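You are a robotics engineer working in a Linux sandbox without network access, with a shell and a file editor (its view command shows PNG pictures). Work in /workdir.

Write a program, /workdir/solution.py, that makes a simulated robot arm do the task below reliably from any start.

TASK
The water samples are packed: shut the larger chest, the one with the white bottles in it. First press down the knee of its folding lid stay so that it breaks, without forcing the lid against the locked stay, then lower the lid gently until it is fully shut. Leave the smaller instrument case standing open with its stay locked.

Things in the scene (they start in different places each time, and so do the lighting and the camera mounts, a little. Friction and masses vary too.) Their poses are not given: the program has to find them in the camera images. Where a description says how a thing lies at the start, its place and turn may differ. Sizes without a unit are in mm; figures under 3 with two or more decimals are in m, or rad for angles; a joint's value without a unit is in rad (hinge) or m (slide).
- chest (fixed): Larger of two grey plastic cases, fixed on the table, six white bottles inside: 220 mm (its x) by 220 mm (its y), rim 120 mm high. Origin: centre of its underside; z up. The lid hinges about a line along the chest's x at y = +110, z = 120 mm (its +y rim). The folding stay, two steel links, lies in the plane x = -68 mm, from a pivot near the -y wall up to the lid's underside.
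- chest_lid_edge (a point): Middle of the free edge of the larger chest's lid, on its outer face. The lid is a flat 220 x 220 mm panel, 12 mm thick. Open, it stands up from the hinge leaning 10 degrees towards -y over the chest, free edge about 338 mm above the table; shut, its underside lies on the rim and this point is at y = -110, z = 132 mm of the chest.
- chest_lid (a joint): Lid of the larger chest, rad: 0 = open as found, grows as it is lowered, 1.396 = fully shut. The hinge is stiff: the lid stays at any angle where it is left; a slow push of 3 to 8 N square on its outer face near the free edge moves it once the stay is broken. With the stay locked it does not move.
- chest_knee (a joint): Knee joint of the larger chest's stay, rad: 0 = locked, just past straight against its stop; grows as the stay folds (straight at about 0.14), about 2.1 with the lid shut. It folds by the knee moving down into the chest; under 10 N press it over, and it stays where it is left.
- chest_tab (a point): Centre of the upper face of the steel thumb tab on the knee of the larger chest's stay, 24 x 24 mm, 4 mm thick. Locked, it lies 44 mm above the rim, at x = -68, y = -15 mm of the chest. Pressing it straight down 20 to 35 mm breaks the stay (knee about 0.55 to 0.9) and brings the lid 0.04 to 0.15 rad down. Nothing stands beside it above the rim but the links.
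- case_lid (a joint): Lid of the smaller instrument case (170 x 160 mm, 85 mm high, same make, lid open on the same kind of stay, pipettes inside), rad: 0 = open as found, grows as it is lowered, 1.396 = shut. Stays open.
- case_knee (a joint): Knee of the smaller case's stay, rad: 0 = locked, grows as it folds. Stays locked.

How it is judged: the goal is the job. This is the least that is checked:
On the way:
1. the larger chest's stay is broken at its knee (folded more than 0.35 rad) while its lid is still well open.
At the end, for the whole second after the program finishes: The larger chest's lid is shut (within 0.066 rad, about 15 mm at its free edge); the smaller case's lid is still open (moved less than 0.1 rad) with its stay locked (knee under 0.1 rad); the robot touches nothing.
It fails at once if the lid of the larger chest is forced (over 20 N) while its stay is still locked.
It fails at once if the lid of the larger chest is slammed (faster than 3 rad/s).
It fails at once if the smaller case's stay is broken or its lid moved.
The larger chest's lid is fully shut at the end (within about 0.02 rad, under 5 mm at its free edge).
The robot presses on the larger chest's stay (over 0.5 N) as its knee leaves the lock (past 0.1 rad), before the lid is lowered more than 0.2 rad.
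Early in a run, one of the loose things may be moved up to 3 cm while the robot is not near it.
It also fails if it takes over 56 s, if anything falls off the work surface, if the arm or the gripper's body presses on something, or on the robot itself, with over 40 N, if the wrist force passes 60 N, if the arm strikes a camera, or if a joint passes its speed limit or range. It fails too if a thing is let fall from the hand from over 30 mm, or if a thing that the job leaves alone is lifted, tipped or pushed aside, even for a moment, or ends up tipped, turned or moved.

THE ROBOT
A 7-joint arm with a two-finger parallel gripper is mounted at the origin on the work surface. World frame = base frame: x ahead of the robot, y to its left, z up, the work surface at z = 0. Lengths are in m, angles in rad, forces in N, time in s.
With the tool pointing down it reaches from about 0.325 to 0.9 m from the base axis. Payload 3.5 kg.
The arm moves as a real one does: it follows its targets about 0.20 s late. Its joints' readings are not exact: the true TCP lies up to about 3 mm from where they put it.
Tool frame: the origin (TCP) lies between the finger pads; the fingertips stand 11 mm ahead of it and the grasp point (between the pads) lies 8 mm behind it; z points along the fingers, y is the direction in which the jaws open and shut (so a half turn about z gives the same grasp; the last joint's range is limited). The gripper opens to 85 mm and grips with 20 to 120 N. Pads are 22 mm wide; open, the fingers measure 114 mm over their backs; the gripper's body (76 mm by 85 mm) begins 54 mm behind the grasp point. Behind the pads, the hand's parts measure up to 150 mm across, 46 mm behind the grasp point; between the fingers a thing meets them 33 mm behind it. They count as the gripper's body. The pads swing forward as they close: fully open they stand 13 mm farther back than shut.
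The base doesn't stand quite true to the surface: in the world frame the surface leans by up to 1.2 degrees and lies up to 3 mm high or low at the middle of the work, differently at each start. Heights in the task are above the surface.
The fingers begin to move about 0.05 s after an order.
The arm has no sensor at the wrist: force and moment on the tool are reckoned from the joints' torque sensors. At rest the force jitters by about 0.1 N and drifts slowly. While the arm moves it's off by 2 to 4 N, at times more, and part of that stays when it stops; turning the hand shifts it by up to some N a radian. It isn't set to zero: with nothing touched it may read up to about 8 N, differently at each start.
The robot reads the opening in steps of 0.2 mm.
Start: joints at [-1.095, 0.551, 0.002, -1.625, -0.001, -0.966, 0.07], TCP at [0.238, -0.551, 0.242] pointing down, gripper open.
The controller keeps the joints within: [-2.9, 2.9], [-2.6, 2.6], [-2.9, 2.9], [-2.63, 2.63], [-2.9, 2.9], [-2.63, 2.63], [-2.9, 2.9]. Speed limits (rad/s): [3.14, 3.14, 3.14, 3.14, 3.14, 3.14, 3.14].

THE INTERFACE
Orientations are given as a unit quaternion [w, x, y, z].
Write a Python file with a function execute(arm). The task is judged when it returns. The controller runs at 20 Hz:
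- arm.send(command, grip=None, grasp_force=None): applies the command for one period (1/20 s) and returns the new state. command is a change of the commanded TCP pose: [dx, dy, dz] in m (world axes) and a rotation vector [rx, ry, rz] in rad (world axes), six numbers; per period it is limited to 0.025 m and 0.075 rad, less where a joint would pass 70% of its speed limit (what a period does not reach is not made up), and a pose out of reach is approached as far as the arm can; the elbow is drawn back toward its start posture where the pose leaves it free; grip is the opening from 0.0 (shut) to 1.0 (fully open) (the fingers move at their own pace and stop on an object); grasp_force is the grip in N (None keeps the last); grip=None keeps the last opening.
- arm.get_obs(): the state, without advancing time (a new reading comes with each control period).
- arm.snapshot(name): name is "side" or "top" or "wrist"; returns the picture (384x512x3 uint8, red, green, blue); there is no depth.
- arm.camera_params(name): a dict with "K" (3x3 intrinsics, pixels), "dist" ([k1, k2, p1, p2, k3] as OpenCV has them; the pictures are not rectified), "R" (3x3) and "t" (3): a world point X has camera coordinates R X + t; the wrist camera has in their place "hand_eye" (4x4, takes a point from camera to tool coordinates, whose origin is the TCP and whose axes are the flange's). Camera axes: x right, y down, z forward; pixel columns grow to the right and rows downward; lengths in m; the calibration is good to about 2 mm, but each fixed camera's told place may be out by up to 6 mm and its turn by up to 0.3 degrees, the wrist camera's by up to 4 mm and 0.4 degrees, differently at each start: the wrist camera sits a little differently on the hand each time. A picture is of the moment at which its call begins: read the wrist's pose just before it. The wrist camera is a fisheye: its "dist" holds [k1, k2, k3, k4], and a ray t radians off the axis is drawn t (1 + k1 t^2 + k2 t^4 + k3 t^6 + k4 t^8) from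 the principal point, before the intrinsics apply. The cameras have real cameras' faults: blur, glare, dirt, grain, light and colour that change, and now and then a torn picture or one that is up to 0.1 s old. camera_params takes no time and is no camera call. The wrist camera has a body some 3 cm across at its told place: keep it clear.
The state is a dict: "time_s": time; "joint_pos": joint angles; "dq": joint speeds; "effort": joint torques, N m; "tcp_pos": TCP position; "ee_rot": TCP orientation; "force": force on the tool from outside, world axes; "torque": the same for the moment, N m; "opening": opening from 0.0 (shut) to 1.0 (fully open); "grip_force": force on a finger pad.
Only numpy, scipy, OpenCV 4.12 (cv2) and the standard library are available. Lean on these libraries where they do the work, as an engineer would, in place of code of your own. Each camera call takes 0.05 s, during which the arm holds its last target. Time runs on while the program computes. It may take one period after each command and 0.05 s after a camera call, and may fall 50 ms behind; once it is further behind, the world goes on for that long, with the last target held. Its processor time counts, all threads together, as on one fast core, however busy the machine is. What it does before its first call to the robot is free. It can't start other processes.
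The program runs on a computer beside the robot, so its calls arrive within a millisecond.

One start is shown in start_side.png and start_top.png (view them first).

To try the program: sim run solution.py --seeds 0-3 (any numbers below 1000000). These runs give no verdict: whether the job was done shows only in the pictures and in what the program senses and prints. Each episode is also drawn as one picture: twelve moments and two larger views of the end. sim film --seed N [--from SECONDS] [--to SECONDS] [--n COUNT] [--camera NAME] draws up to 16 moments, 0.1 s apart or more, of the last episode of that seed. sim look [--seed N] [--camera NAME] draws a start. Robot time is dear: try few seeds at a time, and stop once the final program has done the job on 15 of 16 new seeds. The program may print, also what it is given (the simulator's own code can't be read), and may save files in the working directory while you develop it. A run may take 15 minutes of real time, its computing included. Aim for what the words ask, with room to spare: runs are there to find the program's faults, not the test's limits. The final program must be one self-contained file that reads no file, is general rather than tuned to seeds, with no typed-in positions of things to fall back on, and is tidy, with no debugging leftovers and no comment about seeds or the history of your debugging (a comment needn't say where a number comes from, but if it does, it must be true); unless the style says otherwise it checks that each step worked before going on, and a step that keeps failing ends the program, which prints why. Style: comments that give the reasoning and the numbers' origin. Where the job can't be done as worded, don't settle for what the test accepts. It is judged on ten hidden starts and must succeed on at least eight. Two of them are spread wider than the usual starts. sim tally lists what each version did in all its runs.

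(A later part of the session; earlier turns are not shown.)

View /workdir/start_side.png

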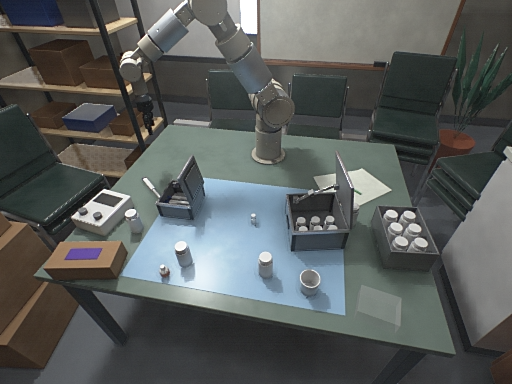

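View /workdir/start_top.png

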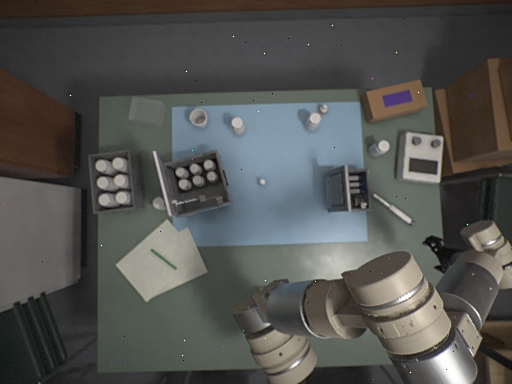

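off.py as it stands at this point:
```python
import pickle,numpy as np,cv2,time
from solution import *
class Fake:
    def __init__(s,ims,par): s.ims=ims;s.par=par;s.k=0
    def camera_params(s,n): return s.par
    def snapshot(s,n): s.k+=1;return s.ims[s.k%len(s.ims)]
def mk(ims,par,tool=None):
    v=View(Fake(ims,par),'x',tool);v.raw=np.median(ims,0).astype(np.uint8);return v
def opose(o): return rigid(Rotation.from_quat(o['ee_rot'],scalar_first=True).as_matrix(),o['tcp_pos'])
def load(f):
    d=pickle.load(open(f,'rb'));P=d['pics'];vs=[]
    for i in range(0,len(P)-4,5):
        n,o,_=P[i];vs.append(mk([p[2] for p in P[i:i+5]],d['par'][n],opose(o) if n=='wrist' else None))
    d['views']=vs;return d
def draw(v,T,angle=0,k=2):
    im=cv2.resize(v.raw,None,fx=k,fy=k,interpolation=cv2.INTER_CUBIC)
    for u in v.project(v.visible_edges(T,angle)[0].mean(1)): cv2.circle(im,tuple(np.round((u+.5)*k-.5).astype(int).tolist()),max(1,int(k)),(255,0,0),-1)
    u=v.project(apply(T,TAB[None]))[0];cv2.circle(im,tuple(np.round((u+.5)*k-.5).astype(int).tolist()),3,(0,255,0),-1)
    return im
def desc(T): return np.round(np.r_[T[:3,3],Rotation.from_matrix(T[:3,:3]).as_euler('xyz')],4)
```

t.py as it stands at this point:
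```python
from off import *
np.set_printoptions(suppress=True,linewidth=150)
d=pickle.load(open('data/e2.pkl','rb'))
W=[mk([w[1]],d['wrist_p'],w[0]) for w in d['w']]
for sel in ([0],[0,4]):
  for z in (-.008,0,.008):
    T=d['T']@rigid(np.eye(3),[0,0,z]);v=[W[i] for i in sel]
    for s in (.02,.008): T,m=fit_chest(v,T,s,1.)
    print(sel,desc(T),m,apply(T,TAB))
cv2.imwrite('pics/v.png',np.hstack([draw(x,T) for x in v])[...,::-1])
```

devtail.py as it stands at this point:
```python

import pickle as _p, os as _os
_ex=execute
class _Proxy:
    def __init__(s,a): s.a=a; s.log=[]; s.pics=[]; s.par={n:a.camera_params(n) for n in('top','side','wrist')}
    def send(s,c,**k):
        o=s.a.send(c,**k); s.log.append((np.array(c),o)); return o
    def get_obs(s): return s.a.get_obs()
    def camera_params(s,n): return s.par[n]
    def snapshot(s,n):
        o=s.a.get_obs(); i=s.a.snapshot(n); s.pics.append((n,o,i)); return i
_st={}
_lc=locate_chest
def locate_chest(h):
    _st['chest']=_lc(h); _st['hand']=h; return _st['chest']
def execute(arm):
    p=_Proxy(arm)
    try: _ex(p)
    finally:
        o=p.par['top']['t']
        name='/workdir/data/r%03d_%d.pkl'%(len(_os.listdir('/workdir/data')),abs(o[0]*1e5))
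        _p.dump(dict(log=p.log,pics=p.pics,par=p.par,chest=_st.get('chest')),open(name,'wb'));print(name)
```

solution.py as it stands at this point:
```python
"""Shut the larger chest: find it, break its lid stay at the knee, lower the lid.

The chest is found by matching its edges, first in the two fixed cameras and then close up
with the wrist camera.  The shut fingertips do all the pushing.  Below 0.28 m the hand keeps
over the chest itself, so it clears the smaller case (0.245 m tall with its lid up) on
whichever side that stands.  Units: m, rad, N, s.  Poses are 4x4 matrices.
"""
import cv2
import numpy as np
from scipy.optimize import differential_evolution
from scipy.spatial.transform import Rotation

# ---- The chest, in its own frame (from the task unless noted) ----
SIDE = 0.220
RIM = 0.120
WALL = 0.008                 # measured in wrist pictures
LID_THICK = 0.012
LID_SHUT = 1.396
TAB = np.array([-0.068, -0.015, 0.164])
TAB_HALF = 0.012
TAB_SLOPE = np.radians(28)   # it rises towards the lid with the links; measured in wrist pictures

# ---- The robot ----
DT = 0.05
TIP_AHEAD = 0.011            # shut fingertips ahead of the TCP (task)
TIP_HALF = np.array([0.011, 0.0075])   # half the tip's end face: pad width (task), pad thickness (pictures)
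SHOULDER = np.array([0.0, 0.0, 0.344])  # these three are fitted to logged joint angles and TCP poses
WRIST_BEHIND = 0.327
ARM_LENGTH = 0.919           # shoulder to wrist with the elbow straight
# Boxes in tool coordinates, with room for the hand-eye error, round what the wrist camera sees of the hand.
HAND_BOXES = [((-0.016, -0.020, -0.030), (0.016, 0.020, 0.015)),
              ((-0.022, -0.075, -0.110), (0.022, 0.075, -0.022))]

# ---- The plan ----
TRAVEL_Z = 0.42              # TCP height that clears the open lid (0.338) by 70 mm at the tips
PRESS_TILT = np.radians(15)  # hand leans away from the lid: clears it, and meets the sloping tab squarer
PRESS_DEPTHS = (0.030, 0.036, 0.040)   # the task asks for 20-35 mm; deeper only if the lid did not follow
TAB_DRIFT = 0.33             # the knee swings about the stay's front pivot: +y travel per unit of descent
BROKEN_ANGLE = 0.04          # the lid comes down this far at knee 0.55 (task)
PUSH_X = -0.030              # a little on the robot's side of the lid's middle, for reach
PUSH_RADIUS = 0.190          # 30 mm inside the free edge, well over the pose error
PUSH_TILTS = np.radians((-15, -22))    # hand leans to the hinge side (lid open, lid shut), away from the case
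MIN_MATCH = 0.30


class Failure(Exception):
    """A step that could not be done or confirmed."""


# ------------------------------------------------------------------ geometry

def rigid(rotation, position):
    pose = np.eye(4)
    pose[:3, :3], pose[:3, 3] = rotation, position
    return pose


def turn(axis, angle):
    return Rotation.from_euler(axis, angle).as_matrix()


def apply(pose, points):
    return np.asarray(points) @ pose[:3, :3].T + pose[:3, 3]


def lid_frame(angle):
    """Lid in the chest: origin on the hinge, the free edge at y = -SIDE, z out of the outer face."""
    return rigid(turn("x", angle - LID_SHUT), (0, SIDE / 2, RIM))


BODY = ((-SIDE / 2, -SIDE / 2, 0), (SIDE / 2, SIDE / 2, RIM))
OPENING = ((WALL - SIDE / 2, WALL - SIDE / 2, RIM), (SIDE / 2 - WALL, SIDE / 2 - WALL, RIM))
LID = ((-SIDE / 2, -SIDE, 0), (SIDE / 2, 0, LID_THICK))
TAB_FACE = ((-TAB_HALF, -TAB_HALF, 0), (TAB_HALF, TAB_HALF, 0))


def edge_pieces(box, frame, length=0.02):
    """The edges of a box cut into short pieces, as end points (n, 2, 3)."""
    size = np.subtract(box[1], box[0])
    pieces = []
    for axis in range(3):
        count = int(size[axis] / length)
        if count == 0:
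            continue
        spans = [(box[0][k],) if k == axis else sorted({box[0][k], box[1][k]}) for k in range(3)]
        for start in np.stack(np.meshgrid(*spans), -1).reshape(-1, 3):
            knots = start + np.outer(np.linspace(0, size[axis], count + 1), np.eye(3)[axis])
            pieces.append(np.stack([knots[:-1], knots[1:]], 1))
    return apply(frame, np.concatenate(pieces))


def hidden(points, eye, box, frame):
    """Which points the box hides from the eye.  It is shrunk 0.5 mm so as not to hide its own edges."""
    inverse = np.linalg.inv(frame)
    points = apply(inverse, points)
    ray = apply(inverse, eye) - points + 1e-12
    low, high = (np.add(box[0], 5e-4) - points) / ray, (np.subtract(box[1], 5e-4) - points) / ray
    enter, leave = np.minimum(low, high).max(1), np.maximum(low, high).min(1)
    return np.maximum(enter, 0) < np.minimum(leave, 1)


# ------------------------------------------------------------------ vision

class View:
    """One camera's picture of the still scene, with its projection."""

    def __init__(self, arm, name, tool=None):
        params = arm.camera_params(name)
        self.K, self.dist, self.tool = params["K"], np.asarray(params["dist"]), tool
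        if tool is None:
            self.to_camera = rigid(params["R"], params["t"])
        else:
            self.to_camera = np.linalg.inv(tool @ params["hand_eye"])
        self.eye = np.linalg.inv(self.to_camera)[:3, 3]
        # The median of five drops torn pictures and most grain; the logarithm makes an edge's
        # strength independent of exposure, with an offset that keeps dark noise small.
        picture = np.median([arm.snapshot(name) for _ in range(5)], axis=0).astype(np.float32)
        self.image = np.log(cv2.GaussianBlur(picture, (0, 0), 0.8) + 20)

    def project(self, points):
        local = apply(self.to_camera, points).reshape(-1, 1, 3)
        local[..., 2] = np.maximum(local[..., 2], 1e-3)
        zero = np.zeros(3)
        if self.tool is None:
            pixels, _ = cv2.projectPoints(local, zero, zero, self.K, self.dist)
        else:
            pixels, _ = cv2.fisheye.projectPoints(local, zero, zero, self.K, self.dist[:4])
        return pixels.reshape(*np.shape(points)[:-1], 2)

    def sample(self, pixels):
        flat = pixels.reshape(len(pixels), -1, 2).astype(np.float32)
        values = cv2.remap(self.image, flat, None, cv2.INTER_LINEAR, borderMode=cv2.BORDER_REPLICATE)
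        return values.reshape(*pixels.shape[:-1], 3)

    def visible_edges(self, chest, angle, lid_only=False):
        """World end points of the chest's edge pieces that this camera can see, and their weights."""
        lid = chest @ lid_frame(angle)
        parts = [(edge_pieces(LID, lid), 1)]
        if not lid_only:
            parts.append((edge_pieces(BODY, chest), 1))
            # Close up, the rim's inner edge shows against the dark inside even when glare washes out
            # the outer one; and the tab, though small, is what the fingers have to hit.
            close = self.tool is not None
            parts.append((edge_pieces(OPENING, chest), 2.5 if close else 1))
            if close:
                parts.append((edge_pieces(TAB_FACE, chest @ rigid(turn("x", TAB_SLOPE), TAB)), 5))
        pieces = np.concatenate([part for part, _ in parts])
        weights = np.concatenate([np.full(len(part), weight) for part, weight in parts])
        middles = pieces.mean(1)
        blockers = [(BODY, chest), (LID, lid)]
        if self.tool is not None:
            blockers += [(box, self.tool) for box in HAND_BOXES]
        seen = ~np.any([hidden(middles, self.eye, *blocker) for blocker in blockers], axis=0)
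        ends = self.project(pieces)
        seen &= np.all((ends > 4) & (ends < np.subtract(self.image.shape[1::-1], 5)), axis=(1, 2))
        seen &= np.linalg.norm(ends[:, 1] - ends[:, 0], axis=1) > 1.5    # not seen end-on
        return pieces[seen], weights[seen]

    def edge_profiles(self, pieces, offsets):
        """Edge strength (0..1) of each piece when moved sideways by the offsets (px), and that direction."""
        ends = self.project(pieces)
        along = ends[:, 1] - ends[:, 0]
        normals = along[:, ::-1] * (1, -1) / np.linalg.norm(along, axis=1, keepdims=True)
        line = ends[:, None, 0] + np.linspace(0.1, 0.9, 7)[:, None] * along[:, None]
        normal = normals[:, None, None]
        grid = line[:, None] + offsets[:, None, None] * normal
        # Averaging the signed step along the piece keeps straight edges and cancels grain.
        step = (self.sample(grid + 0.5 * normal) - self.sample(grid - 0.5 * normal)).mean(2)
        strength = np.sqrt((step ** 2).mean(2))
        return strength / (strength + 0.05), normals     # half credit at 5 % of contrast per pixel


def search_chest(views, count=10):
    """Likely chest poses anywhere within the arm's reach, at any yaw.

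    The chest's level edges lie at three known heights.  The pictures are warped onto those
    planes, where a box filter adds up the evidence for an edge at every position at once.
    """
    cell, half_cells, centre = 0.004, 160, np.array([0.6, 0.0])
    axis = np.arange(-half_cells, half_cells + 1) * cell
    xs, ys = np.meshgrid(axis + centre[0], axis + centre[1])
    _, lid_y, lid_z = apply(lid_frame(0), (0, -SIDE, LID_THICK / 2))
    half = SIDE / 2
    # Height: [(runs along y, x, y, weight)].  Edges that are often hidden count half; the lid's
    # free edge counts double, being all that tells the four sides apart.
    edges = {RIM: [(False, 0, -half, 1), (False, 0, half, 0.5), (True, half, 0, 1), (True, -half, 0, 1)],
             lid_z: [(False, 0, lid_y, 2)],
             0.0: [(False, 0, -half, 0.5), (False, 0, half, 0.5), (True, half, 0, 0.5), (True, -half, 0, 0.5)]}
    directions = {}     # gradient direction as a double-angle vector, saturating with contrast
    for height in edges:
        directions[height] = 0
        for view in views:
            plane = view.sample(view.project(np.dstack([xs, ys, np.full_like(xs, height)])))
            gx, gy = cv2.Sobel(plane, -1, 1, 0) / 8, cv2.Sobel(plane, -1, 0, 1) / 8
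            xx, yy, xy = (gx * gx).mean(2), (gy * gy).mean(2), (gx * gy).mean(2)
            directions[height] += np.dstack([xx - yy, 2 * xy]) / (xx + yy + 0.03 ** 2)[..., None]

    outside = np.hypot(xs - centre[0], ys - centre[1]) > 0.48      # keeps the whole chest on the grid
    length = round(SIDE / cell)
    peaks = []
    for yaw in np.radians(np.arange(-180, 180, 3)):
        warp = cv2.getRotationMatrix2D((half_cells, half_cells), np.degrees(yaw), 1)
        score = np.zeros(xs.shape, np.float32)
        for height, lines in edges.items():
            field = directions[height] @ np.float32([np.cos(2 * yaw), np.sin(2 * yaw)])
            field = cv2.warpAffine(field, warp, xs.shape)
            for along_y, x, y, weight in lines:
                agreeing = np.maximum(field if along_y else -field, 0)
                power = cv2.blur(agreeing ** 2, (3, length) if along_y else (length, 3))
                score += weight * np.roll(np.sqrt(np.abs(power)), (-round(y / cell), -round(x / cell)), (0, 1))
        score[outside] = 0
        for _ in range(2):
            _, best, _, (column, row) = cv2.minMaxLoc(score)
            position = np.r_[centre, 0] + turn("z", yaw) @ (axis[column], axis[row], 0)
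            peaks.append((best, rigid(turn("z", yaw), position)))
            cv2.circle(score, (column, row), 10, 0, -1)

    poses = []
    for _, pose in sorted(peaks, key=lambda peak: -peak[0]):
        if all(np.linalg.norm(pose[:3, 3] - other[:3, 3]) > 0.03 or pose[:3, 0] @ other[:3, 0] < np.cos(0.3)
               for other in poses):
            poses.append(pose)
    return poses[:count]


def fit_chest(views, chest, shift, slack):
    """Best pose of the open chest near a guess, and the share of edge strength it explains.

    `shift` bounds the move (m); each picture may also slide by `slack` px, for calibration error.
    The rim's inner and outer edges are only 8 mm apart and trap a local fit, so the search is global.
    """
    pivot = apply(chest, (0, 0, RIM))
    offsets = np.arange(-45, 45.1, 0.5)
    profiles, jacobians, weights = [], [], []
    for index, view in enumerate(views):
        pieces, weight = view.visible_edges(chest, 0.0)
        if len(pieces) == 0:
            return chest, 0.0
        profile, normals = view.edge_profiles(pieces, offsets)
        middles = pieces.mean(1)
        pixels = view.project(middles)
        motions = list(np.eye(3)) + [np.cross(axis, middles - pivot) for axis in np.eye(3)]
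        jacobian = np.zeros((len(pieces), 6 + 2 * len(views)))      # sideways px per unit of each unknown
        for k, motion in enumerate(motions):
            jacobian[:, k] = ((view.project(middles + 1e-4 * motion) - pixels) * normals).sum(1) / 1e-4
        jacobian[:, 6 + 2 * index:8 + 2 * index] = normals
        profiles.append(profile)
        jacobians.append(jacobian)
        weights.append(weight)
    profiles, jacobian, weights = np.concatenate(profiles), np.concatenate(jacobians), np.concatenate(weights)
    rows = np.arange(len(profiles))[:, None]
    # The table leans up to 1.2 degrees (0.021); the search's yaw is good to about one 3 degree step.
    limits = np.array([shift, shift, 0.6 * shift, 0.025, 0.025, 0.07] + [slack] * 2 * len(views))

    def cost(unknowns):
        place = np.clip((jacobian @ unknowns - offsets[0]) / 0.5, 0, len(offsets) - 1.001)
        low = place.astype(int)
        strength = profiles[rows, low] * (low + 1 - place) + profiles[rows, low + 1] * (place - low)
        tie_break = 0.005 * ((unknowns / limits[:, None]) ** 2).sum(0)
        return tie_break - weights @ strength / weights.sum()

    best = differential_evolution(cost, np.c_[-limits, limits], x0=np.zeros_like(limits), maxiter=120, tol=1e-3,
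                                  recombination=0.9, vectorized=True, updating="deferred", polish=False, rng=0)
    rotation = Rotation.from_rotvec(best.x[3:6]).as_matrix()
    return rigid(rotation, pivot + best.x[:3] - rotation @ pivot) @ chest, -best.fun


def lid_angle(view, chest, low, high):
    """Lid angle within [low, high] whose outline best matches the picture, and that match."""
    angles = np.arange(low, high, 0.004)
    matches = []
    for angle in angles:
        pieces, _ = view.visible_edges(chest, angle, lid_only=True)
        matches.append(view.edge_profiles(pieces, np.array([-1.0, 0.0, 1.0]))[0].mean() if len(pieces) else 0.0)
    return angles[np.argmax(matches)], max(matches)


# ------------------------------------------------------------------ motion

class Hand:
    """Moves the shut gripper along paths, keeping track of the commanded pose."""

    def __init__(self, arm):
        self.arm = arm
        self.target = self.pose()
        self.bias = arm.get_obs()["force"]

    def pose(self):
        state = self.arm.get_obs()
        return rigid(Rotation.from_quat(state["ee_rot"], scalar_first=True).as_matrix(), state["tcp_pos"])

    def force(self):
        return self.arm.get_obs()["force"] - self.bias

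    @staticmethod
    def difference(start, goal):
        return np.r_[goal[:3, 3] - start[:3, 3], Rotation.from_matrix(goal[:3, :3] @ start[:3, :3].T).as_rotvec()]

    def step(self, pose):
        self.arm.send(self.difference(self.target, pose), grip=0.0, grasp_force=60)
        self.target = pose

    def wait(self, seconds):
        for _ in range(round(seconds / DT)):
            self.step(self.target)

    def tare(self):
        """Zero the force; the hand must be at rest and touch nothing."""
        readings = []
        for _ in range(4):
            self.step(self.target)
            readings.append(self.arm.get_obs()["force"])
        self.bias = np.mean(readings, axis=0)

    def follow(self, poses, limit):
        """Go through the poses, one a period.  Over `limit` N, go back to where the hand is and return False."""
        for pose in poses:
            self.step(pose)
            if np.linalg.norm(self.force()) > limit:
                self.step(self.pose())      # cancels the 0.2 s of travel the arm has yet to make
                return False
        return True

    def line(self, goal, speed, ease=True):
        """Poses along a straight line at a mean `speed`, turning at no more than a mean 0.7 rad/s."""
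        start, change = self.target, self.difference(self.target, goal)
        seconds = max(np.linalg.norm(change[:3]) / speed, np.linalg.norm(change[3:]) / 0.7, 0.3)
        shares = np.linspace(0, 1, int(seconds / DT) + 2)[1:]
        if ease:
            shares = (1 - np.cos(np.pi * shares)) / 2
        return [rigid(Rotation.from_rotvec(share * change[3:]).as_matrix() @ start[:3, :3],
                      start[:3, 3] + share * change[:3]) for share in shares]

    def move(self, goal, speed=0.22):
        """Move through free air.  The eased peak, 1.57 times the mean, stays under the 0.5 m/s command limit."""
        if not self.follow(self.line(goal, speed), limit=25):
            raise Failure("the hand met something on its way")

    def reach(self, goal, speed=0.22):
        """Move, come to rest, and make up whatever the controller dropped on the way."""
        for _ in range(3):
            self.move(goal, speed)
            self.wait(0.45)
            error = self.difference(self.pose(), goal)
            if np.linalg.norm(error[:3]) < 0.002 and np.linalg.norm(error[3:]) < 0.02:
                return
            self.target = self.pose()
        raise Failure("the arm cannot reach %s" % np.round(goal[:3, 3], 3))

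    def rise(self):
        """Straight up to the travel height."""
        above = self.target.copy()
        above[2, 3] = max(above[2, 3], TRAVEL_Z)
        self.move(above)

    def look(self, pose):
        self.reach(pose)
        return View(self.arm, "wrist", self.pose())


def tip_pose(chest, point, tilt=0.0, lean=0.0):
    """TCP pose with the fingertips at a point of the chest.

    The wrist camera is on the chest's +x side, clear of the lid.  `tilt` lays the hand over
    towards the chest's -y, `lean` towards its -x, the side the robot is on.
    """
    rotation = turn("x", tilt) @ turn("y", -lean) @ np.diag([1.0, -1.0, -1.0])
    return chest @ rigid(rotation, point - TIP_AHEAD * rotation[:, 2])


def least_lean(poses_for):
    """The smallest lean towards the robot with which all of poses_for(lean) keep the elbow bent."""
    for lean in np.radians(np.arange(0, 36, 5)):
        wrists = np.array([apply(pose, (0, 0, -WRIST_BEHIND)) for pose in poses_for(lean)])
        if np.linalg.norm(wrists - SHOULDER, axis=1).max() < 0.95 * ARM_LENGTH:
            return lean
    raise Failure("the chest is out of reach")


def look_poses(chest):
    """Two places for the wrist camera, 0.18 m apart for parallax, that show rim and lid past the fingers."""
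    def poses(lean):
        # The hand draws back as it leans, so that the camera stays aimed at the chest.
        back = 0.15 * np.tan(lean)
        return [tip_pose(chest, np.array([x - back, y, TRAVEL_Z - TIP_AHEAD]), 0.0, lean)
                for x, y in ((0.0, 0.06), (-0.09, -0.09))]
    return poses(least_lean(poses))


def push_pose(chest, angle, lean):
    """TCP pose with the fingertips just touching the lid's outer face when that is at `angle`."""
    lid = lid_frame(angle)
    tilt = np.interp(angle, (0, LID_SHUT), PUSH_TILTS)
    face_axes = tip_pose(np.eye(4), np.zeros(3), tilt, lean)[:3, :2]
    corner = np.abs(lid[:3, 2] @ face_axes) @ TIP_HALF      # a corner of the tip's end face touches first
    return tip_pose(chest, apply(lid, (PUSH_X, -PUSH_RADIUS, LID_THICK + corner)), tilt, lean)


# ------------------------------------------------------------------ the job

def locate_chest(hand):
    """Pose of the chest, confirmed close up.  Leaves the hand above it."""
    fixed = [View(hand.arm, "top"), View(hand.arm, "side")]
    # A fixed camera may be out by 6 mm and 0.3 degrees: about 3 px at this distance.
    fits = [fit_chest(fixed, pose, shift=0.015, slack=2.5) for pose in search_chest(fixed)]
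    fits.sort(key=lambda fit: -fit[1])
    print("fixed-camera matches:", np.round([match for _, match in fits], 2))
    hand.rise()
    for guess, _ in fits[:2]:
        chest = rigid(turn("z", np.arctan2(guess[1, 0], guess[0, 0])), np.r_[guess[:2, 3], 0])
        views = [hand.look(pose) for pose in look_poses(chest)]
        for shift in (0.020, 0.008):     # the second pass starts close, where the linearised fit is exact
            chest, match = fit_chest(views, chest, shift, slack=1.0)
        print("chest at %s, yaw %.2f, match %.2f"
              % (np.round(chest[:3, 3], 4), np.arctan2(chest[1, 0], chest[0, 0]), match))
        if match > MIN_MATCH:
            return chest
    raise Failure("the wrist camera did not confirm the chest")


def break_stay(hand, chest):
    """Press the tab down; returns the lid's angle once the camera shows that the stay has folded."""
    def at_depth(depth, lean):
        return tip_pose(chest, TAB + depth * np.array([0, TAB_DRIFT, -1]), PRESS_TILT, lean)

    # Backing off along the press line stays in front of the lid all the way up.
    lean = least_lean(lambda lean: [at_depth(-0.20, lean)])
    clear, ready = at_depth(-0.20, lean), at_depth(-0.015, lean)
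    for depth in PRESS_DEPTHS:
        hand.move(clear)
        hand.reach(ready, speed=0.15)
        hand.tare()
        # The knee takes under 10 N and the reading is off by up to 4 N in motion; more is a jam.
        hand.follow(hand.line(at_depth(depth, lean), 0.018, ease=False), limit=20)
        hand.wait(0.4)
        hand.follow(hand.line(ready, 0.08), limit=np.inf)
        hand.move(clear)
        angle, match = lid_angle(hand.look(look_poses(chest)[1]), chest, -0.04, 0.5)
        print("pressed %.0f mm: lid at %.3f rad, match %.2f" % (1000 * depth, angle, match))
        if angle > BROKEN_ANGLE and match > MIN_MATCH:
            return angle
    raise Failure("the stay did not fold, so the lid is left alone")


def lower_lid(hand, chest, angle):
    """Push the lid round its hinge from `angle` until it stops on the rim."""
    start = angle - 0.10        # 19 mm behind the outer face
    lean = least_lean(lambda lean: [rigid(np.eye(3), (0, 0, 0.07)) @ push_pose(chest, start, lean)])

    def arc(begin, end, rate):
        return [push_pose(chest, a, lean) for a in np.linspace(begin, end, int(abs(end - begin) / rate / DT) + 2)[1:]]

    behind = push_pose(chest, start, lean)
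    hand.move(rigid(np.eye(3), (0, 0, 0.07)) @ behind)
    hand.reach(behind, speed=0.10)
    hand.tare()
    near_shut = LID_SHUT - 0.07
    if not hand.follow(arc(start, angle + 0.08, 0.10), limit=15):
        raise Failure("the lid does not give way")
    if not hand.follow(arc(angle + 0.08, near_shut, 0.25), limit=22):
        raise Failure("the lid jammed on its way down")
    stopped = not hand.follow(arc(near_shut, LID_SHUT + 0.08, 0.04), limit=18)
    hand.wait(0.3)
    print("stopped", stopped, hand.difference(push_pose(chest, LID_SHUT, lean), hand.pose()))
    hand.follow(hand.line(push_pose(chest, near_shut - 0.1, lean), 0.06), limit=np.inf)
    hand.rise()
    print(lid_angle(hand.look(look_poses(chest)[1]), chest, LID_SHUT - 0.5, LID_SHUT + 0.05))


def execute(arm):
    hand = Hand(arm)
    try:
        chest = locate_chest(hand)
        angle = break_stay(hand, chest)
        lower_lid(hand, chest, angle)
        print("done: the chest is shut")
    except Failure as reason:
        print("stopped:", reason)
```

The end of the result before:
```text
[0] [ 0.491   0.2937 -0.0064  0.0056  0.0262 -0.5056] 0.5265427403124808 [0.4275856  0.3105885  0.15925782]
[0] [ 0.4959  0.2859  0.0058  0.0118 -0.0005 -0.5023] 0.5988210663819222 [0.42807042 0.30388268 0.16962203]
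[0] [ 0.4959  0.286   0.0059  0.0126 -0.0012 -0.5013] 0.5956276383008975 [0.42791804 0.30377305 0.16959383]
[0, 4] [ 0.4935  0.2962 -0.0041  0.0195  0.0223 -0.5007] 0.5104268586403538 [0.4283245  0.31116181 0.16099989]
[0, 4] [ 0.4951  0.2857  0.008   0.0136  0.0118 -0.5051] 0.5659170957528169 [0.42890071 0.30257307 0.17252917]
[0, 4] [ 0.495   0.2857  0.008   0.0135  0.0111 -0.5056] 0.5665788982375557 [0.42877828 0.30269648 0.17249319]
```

```bash
cd /workdir; sed -i 's/\[shift, shift, 0.6 \* shift, 0.025/[shift, shift, shift, 0.025/' solution.py; cat solution.py devtail.py > dev.py; sim run dev.py --seeds 0-1
cat > fl.py <<'E'
from off import *
import sys
def plot(f,W=1500,H=260):
    d=pickle.load(open(f,'rb'));L=d['log'];t=np.array([o['time_s'] for c,o in L]);F=np.array([o['force'] for c,o in L]);T=d['chest']
    im=np.full((H,W,3),255,np.uint8)
    if T is None: return im
    P=np.array([apply(np.linalg.inv(T)@opose(o),[0,0,.011]) for c,o in L]);F=F@T[:3,:3]
    for v in range(-20,31,10): y=int(H-(v+20)*H/55);cv2.line(im,(0,y),(W,y),(200,200,200));cv2.putText(im,str(v),(0,y),0,.4,(0,0,0))
    for v in range(0,56,5): cv2.putText(im,str(v),(int(v*W/50),12),0,.4,(0,0,0))
    for y,c in ((F[:,0]-F[0,0],(0,0,255)),(F[:,1]-F[0,1],(0,160,0)),(F[:,2]-F[0,2],(255,0,0)),((P[:,2]-.13)*100,(0,0,0))):
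        cv2.polylines(im,[np.c_[t*W/50,H-(y+20)*H/55].astype(np.int32)],False,c,1,cv2.LINE_AA)
    return im
if __name__=='__main__': cv2.imwrite('pics/f.png',np.vstack([plot(f) for f in sys.argv[1:]]))
E
python3 fl.py data/r*
```

View /workdir/pics/f.png

```text
seed 0: ran (32.76 s, 1.21 s of it while the program computed)
  peaks (forces smoothed over 0.04 s; joint_speed as a share of its limit): {'wrist_N': 20.85, 'joint_speed': 0.35}
  printed:
    fixed-camera matches: [0.62 0.5  0.48 0.46 0.44 0.44 0.43 0.4  0.39 0.37]
    chest at [0.4962 0.2869 0.0061], yaw -0.51, match 0.55
    pressed 30 mm: lid at 0.092 rad, match 0.59
    stopped True [-0.0012552  -0.00039866 -0.00109262 -0.00349447 -0.00109642  0.00023148]
    (np.float64(1.3600000000000003), np.float32(0.37239832))
    done: the chest is shut
    /workdir/data/r003_5291.pkl
seed 1: ran (31.44 s, 0.99 s of it while the program computed)
  peaks (forces smoothed over 0.04 s; joint_speed as a share of its limit): {'wrist_N': 24.55, 'joint_speed': 0.39}
  printed:
    fixed-camera matches: [0.6  0.54 0.51 0.48 0.47 0.45 0.4  0.4  0.36 0.32]
    chest at [ 0.5891 -0.2924 -0.0006], yaw 0.50, match 0.57
    pressed 30 mm: lid at 0.112 rad, match 0.52
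    stopped True [ 0.00039926  0.00026516 -0.00198474 -0.00077867  0.00051628  0.00109829]
    (np.float64(1.4400000000000004), np.float32(0.60455865))
    done: the chest is shut
    /workdir/data/r004_7481.pkl
seed 0 drawn, picture: /workdir/pics/film_5_0.png
seed 1 drawn, picture: /workdir/pics/film_5_1.png
2 run
```

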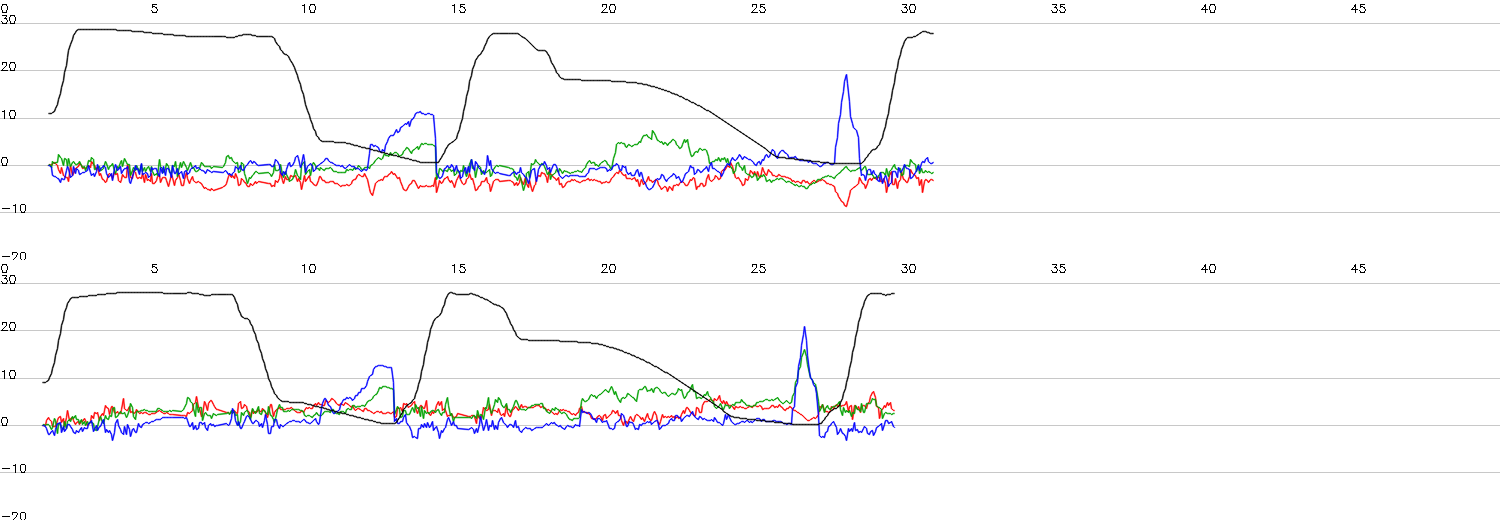

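```bash
cd /workdir; cat > ov.py <<'E'
from off import *
import sys
rows=[]
for f in sys.argv[1:]:
    d=load(f);T=d['chest'];W=d['views'][2:]
    a,m=lid_angle(W[2],T,-.04,.5)
    rows.append(np.hstack([draw(W[0],T,0,1),draw(W[1],T,0,1),draw(W[2],T,a,1),draw(W[-1],T,LID_SHUT,1)]))
cv2.imwrite('pics/v.png',np.vstack(rows)[...,::-1])
E
python3 ov.py data/r*
```

View /workdir/pics/v.png

View /workdir/pics/film_5_0.png

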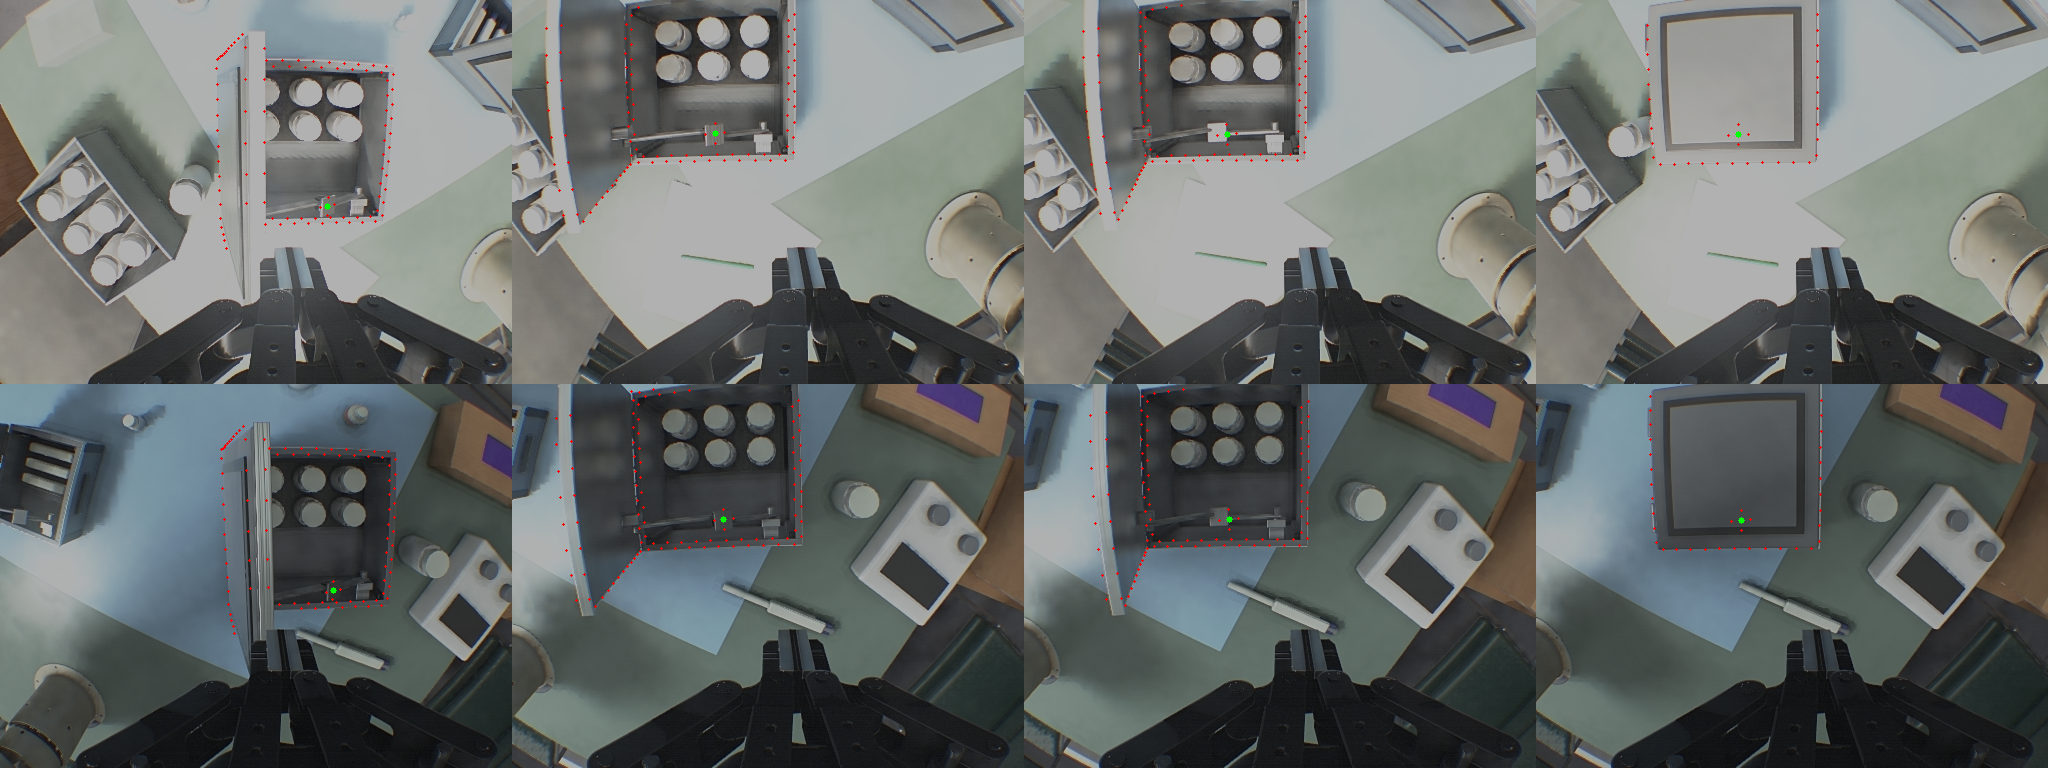

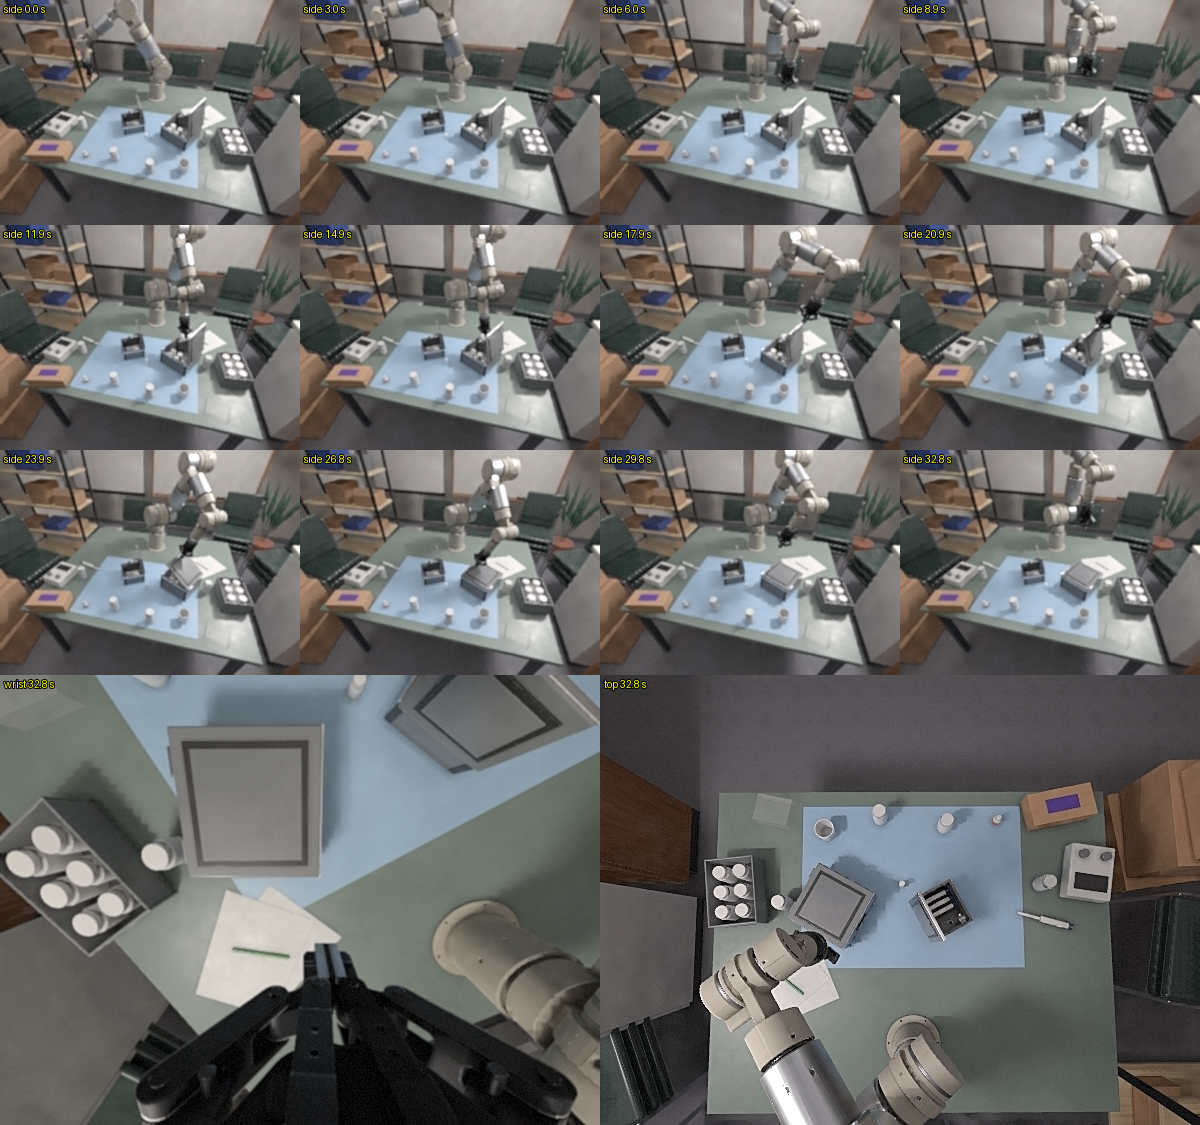

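```bash
cd /workdir; python3 - <<'E'
s=open('solution.py').read()
def rep(a,b):
    global s
    assert s.count(a)==1,a
    s=s.replace(a,b)
rep("((0.0, 0.06), (-0.09, -0.09))","((0.01, 0.06), (-0.05, -0.09))")
rep("0.18 m apart","0.16 m apart")
rep("np.arange(-180, 180, 3)","np.arange(-90, 91, 3)")
rep('"""Likely chest poses anywhere within the arm\'s reach, at any yaw.','"""Likely chest poses within the arm\'s reach, with the stay\'s side turned up to 90 degrees from the robot.')
rep("PRESS_DEPTHS = (0.030, 0.036, 0.040)   # the task asks for 20-35 mm; deeper only if the lid did not follow","PRESS_DEPTHS = (0.029, 0.037)   # within the task's 20-35 mm; deeper only if the lid did not follow")
i=s.index("def locate_chest")
s=s[:i]+'''def locate_chest(hand):
    """Pose of the chest, confirmed close up, and the last wrist view of it."""
    fixed = [View(hand.arm, "top"), View(hand.arm, "side")]
    # A fixed camera may be out by 6 mm and 0.3 degrees: about 3 px at this distance.
    fits = [fit_chest(fixed, pose, shift=0.015, slack=2.5) for pose in search_chest(fixed)]
    fits.sort(key=lambda fit: -fit[1])
    hand.rise()
    for guess, rough_match in fits[:2]:
        chest = rigid(turn("z", yaw_of(guess)), np.r_[guess[:2, 3], 0])
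        views = [hand.look(pose) for pose in look_poses(chest)]
        for shift in (0.020, 0.008):     # the second pass starts close, where the linearised fit holds
            chest, match = fit_chest(views, chest, shift, slack=1.0)
        print("chest at %s, yaw %.2f; match %.2f from afar, %.2f close up"
              % (np.round(chest[:3, 3], 3), yaw_of(chest), rough_match, match))
        if match > MIN_MATCH:
            return chest, views[-1]
    raise Failure("the wrist camera did not confirm the chest")


def break_stay(hand, chest, before):
    """Press the tab down.  Returns the lid's angle once the lid is seen to have followed the stay."""
    def at_depth(depth, lean):
        return tip_pose(chest, TAB + depth * np.array([0, TAB_DRIFT, -1]), PRESS_TILT, lean)

    # Before and after are seen from the same place, so that calibration errors cancel.
    locked_angle, _ = lid_angle(before, chest, -0.04, 0.04)
    # Backing off along the press line stays in front of the lid, to above its top.
    lean = least_lean(lambda lean: [at_depth(-0.21, lean)])
    clear, ready = at_depth(-0.21, lean), at_depth(-0.015, lean)
    for depth in PRESS_DEPTHS:
        hand.move(clear)
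        hand.reach(ready, speed=0.15)
        hand.tare()
        # The knee gives under 10 N, then drags the stiff lid along (13 N in trials).  Much more is a jam.
        hand.follow(hand.line(at_depth(depth, lean), 0.018, ease=False), limit=24)
        hand.wait(0.4)
        hand.follow(hand.line(ready, 0.08))
        hand.move(clear)
        angle, match = lid_angle(hand.look(before.tool), chest, -0.04, 0.40)
        print("pressed the tab: lid from %.3f to %.3f rad, match %.2f" % (locked_angle, angle, match))
        if angle - locked_angle > BROKEN_ANGLE and match > MIN_MATCH:
            return angle
    raise Failure("the stay was not seen to fold, so the lid is left alone")


def lower_lid(hand, chest, angle):
    """Push the lid round its hinge from `angle` until it is felt to stop on the rim."""
    def above(pose):
        return rigid(np.eye(3), (0, 0, 0.08)) @ pose      # tips some 50 mm over the lid's top

    def arc(begin, end, rate):
        angles = np.linspace(begin, end, int((end - begin) / rate / DT) + 2)[1:]
        return (push_pose(chest, a, lean) for a in angles)

    start, moving, near_shut = angle - 0.10, angle + 0.08, LID_SHUT - 0.06     # 0.1 rad is 19 mm at the tips
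    lean = least_lean(lambda lean: [above(push_pose(chest, start, lean))])
    behind = push_pose(chest, start, lean)
    hand.move(above(behind))
    hand.reach(behind, speed=0.10)
    hand.tare()
    # Start slowly: a free lid takes 3 to 8 N, and one still held by the stay must not get 20 N.
    if not hand.follow(arc(start, moving, 0.08), limit=14):
        hand.follow(hand.line(behind, 0.06))
        raise Failure("the lid does not give way")
    if not hand.follow(arc(moving, near_shut, 0.25), limit=22):
        raise Failure("the lid jammed on its way down")

    # Creep the last 11 mm.  Zeroed while creeping, the force no longer includes the hinge's friction,
    # so a rise of 8 N, twice the reading's error in motion, is the rim.
    creep = arc(near_shut, LID_SHUT + 0.06, 0.025)
    hand.tare(islice(creep, 10))
    if hand.follow(creep, limit=8):
        raise Failure("the lid was not felt to meet the rim")
    gap = hand.difference(push_pose(chest, LID_SHUT, lean), hand.pose())[:3] @ chest[:3, 2]
    print("lid stopped %+.1f mm from where the rim was seen" % (1000 * gap))
    hand.wait(0.3)
    hand.follow(hand.line(push_pose(chest, near_shut - 0.1, lean), 0.06))
    if gap > 0.007:         # the wrist camera's place (4 mm) and the TCP's (3 mm) explain no more
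        raise Failure("something keeps the lid off the rim")


def confirm_shut(hand, chest, viewpoint):
    """Check that the lid stayed down.  From above the angle is only good to about 0.05 rad."""
    angle, match = lid_angle(hand.look(viewpoint), chest, 0.0, LID_SHUT)
    print("lid seen at %.2f rad, match %.2f" % (angle, match))
    if angle < LID_SHUT - 0.15:
        raise Failure("the lid does not look shut")


def execute(arm):
    hand = Hand(arm)
    try:
        chest, view = locate_chest(hand)
        angle = break_stay(hand, chest, view)
        lower_lid(hand, chest, angle)
        hand.rise()
        confirm_shut(hand, chest, view.tool)
        print("done: the chest is shut")
    except Failure as reason:
        print("stopped:", reason)
'''
rep("import cv2\n","from itertools import islice\n\nimport cv2\n")
rep('''def apply(pose''','''def yaw_of(pose):
    return np.arctan2(pose[1, 0], pose[0, 0])


def apply(pose''')
rep('''    def tare(self):
        """Zero the force; the hand must be at rest and touch nothing."""
        readings = []
        for _ in range(4):
            self.step(self.target)
''','''    def tare(self, poses=None):
        """Zero the force, at rest or while going through the poses."""
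        readings = []
        for pose in poses or [self.target] * 4:
            self.step(pose)
''')
rep("def follow(self, poses, limit):","def follow(self, poses, limit=np.inf):")
open('solution.py','w').write(s)
t=open('devtail.py').read()
t=t.replace("_st['chest']=_lc(h); _st['hand']=h; return _st['chest']","r=_lc(h); _st['chest']=r[0]; return r")
open('devtail.py','w').write(t)
E
cat > t.py <<'E'
from off import *
import sys
np.set_printoptions(suppress=True,linewidth=150)
rng=np.random.default_rng(0)
for f in sys.argv[1:]:
    d=load(f);T0=d['chest'];W=d['views'][2:4];E=[]
    for k in range(10):
        T=rigid(turn('z',yaw_of(T0)+rng.uniform(-.04,.04)),np.r_[T0[:2,3]+rng.uniform(-.012,.012,2),T0[2,3]+rng.uniform(-.012,.012)])
        for s in (.02,.008): T,m=fit_chest(W,T,s,1.)
        E.append(np.r_[(apply(T,TAB)-apply(T0,TAB))*1e3,m])
    print(f);print(np.round(E,2).T)
    print('false',[round(fit_chest(W,T0@rigid(turn('z',a),p),.02,1.)[1],2) for a,p in ((1.57,(0,0,0)),(-1.57,(0,0,0)),(0,(.06,0,0)),(0,(0,.06,0)),(.3,(0,0,0)))])
E
python3 t.py data/r*
cat > ksim.py <<'E'
import numpy as np, solution as S, io, contextlib
from solution import *
sg=(1,1,1,-1,1,-1,1);off=[(0,.1173,0),(0,0,.5265),(0,-.0943,0),(0,0,.3921),(0,-.0643,0),(0,0,.3269),(0,0,0)]
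q0=np.array([-1.095,0.551,0.002,-1.625,-0.001,-0.966,0.07]);lim=np.array([2.9,2.6,2.9,2.63,2.9,2.63,2.9])
def r1(i,a):
    c,s=np.cos(a),np.sin(a);return np.array([[c,0,s],[0,1,0],[-s,0,c]]) if i%2 else np.array([[c,-s,0],[s,c,0],[0,0,1]])
def fk(q):
    R=np.eye(3);p=np.array([0,0,.3439]);A=[];O=[]
    for i in range(7):
        A.append(sg[i]*R[:,1 if i%2 else 2]);O.append(p);R=R@r1(i,sg[i]*q[i]);p=p+R@off[i]
    A=np.array(A);O=np.array(O)
    return rigid(R@r1(0,np.pi),p),np.vstack([np.cross(A,p-O).T,A.T])
class Arm:
    def __init__(s): s.q=q0.copy();s.T=fk(s.q)[0];s.Q=[s.q];s.err=0;s.n=0
    def get_obs(s): return dict(tcp_pos=s.T[:3,3],ee_rot=Rotation.from_matrix(s.T[:3,:3]).as_quat(scalar_first=True),force=np.zeros(3))
    def send(s,c,**k):
        assert np.linalg.norm(c[:3])<.025 and np.linalg.norm(c[3:])<.075
        G=rigid(Rotation.from_rotvec(c[3:]).as_matrix()@s.T[:3,:3],s.T[:3,3]+c[:3]);q=s.q.copy()
        for it in range(3):
            T,J=fk(q);Ji=J.T@np.linalg.inv(J@J.T+1e-5*np.eye(6))
            q=np.clip(q+Ji@Hand.difference(T,G)+(it==0)*.05*(np.eye(7)-Ji@J)@((q0-q)*[0,0,1,0,0,0,0]),-lim,lim)
        d=q-s.q;s.q=s.q+d*min(1,.11/max(abs(d).max(),1e-9));s.T=fk(s.q)[0];s.err+=np.linalg.norm(s.T[:3,3]-G[:3,3]);s.Q.append(s.q)
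class V:
    def __init__(s,a,n,tool=None): s.tool=tool
S.View=V
def run(p):
    x,y,a=p;C=rigid(turn('z',np.radians(a)),(x,y,0));it=iter([(0,1),(.09,1),(1.39,1)])
    S.search_chest=lambda v:[C];S.fit_chest=lambda *a,**k:(C,1);S.lid_angle=lambda *a:next(it)
    arm=Arm();b=io.StringIO()
    with contextlib.redirect_stdout(b): S.execute(arm)
    Q=np.array(arm.Q)
    return '%s t=%.0f lost=%.1fmm margin=%.2f minq6=%.2f minq4=%.2f v=%.2f %s'%(p,len(Q)/20,arm.err*1e3,(lim-abs(Q)).min(),abs(Q[:,5]).min(),abs(Q[:,3]).min(),abs(np.diff(Q,axis=0)).max()*20,b.getvalue().splitlines()[-1][9:60])
if __name__=='__main__':
    from multiprocessing import Pool
    for r in Pool(4).map(run,[(x,y,a) for x,y in [(.42,0),(.42,.35),(.42,-.35),(.6,.38),(.6,-.38),(.78,0),(.76,.33),(.76,-.33)] for a in (-55,-30,0,30,55)]): print(r)
E
OMP_NUM_THREADS=1 python3 ksim.py
```

```text
data/r003_5291.pkl
[[-0.23 -0.3  -0.3  -0.01 -0.17 -0.48 -0.33 -0.08 -0.19 -0.32]
 [ 0.08 -0.06  0.05 -0.1   0.05 -0.06  0.2  -0.26  0.13 -0.05]
 [ 0.2   0.02  0.07  0.45  0.14 -0.36  0.04  0.41  0.38  0.02]
 [ 0.55  0.55  0.55  0.55  0.55  0.55  0.55  0.55  0.55  0.55]]
false [np.float64(0.4), np.float64(0.39), np.float64(0.34), np.float64(0.26), np.float64(0.24)]
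data/r004_7481.pkl
[[ 0.11  0.37  0.28  0.08  0.1   0.1   0.55  0.07  0.18  0.18]
 [-0.01 -0.53 -0.04  0.06 -0.12 -0.03 -0.36 -0.12 -0.26 -0.54]
 [ 0.07 -0.01  0.01  0.22  0.1  -0.18  0.34  0.03 -0.16 -0.44]
 [ 0.58  0.58  0.58  0.58  0.57  0.57  0.57  0.58  0.58  0.58]]
false [np.float64(0.46), np.float64(0.43), np.float64(0.34), np.float64(0.25), np.float64(0.25)]
(0.42, 0, -55) t=28 lost=0.0mm margin=0.21 minq6=0.18 minq4=1.36 v=1.10 the lid was not felt to meet the rim
(0.42, 0, -30) t=28 lost=0.0mm margin=0.27 minq6=0.37 minq4=1.36 v=1.27 the lid was not felt to meet the rim
(0.42, 0, 0) t=28 lost=0.0mm margin=0.24 minq6=0.46 minq4=1.36 v=1.40 the lid was not felt to meet the rim
(0.42, 0, 30) t=28 lost=0.0mm margin=0.17 minq6=0.12 minq4=1.36 v=1.45 the lid was not felt to meet the rim
(0.42, 0, 55) t=28 lost=0.0mm margin=0.24 minq6=0.00 minq4=1.36 v=1.20 the lid was not felt to meet the rim
(0.42, 0.35, -55) t=29 lost=0.0mm margin=0.50 minq6=0.25 minq4=0.99 v=1.56 the lid was not felt to meet the rim
(0.42, 0.35, -30) t=29 lost=0.0mm margin=0.48 minq6=0.26 minq4=1.07 v=1.47 the lid was not felt to meet the rim
(0.42, 0.35, 0) t=29 lost=0.0mm margin=0.53 minq6=0.42 minq4=1.28 v=1.05 the lid was not felt to meet the rim
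(0.42, 0.35, 30) t=29 lost=0.0mm margin=0.58 minq6=0.63 minq4=1.36 v=1.09 the lid was not felt to meet the rim
(0.42, 0.35, 55) t=29 lost=0.0mm margin=0.54 minq6=0.50 minq4=1.36 v=1.19 the lid was not felt to meet the rim
(0.42, -0.35, -55) t=26 lost=0.0mm margin=0.60 minq6=0.60 minq4=1.36 v=1.12 the lid was not felt to meet the rim
(0.42, -0.35, -30) t=26 lost=0.0mm margin=0.55 minq6=0.54 minq4=1.36 v=1.17 the lid was not felt to meet the rim
(0.42, -0.35, 0) t=26 lost=0.0mm margin=0.52 minq6=0.26 minq4=1.33 v=1.18 the lid was not felt to meet the rim
(0.42, -0.35, 30) t=27 lost=0.0mm margin=0.49 minq6=0.09 minq4=1.14 v=1.17 the lid was not felt to meet the rim
(0.42, -0.35, 55) t=28 lost=0.0mm margin=0.54 minq6=0.17 minq4=1.04 v=1.22 the lid was not felt to meet the rim
(0.6, 0.38, -55) t=15 lost=0.0mm margin=0.83 minq6=0.50 minq4=0.75 v=1.74 the chest is out of reach
(0.6, 0.38, -30) t=30 lost=0.0mm margin=0.80 minq6=0.53 minq4=0.77 v=1.52 the lid was not felt to meet the rim
(0.6, 0.38, 0) t=30 lost=0.0mm margin=0.77 minq6=0.69 minq4=0.76 v=1.00 the lid was not felt to meet the rim
(0.6, 0.38, 30) t=29 lost=0.0mm margin=0.74 minq6=0.89 minq4=1.00 v=0.94 the lid was not felt to meet the rim
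(0.6, 0.38, 55) t=29 lost=0.0mm margin=0.72 minq6=0.68 minq4=0.94 v=0.85 the lid was not felt to meet the rim
(0.6, -0.38, -55) t=27 lost=0.0mm margin=0.90 minq6=0.76 minq4=0.79 v=1.00 the lid was not felt to meet the rim
(0.6, -0.38, -30) t=27 lost=0.0mm margin=1.00 minq6=0.85 minq4=0.98 v=0.89 the lid was not felt to meet the rim
(0.6, -0.38, 0) t=27 lost=0.0mm margin=0.90 minq6=0.60 minq4=0.81 v=0.88 the lid was not felt to meet the rim
(0.6, -0.38, 30) t=28 lost=0.0mm margin=0.88 minq6=0.42 minq4=0.63 v=1.53 the lid was not felt to meet the rim
(0.6, -0.38, 55) t=1 lost=0.0mm margin=1.00 minq6=0.97 minq4=1.36 v=0.74 the chest is out of reach
(0.78, 0, -55) t=15 lost=0.0mm margin=1.00 minq6=0.67 minq4=0.79 v=1.22 the chest is out of reach
(0.78, 0, -30) t=29 lost=0.0mm margin=1.00 minq6=0.81 minq4=0.82 v=1.04 the lid was not felt to meet the rim
(0.78, 0, 0) t=28 lost=0.0mm margin=1.00 minq6=0.97 minq4=0.78 v=0.75 the lid was not felt to meet the rim
(0.78, 0, 30) t=28 lost=0.0mm margin=0.98 minq6=0.75 minq4=0.71 v=0.86 the lid was not felt to meet the rim
(0.78, 0, 55) t=29 lost=0.0mm margin=0.98 minq6=0.59 minq4=0.59 v=1.16 the lid was not felt to meet the rim
(0.76, 0.33, -55) t=1 lost=0.0mm margin=1.00 minq6=0.97 minq4=1.36 v=0.74 the chest is out of reach
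(0.76, 0.33, -30) t=16 lost=0.0mm margin=0.74 minq6=0.76 minq4=0.85 v=1.22 the chest is out of reach
(0.76, 0.33, 0) t=30 lost=0.0mm margin=0.80 minq6=0.70 minq4=0.85 v=0.87 the lid was not felt to meet the rim
(0.76, 0.33, 30) t=29 lost=0.0mm margin=0.83 minq6=0.89 minq4=0.77 v=0.81 the lid was not felt to meet the rim
(0.76, 0.33, 55) t=29 lost=0.0mm margin=0.84 minq6=0.84 minq4=0.63 v=0.90 the lid was not felt to meet the rim
(0.76, -0.33, -55) t=28 lost=0.0mm margin=1.00 minq6=0.73 minq4=0.79 v=1.06 the lid was not felt to meet the rim
(0.76, -0.33, -30) t=28 lost=0.0mm margin=1.00 minq6=0.86 minq4=0.71 v=0.89 the lid was not felt to meet the rim
(0.76, -0.33, 0) t=27 lost=0.0mm margin=1.00 minq6=0.90 minq4=0.72 v=0.80 the lid was not felt to meet the rim
(0.76, -0.33, 30) t=5 lost=0.0mm margin=1.00 minq6=0.97 minq4=0.66 v=1.06 the chest is out of reach
(0.76, -0.33, 55) t=1 lost=0.0mm margin=1.00 minq6=0.97 minq4=1.36 v=0.74 the chest is out of reach
```

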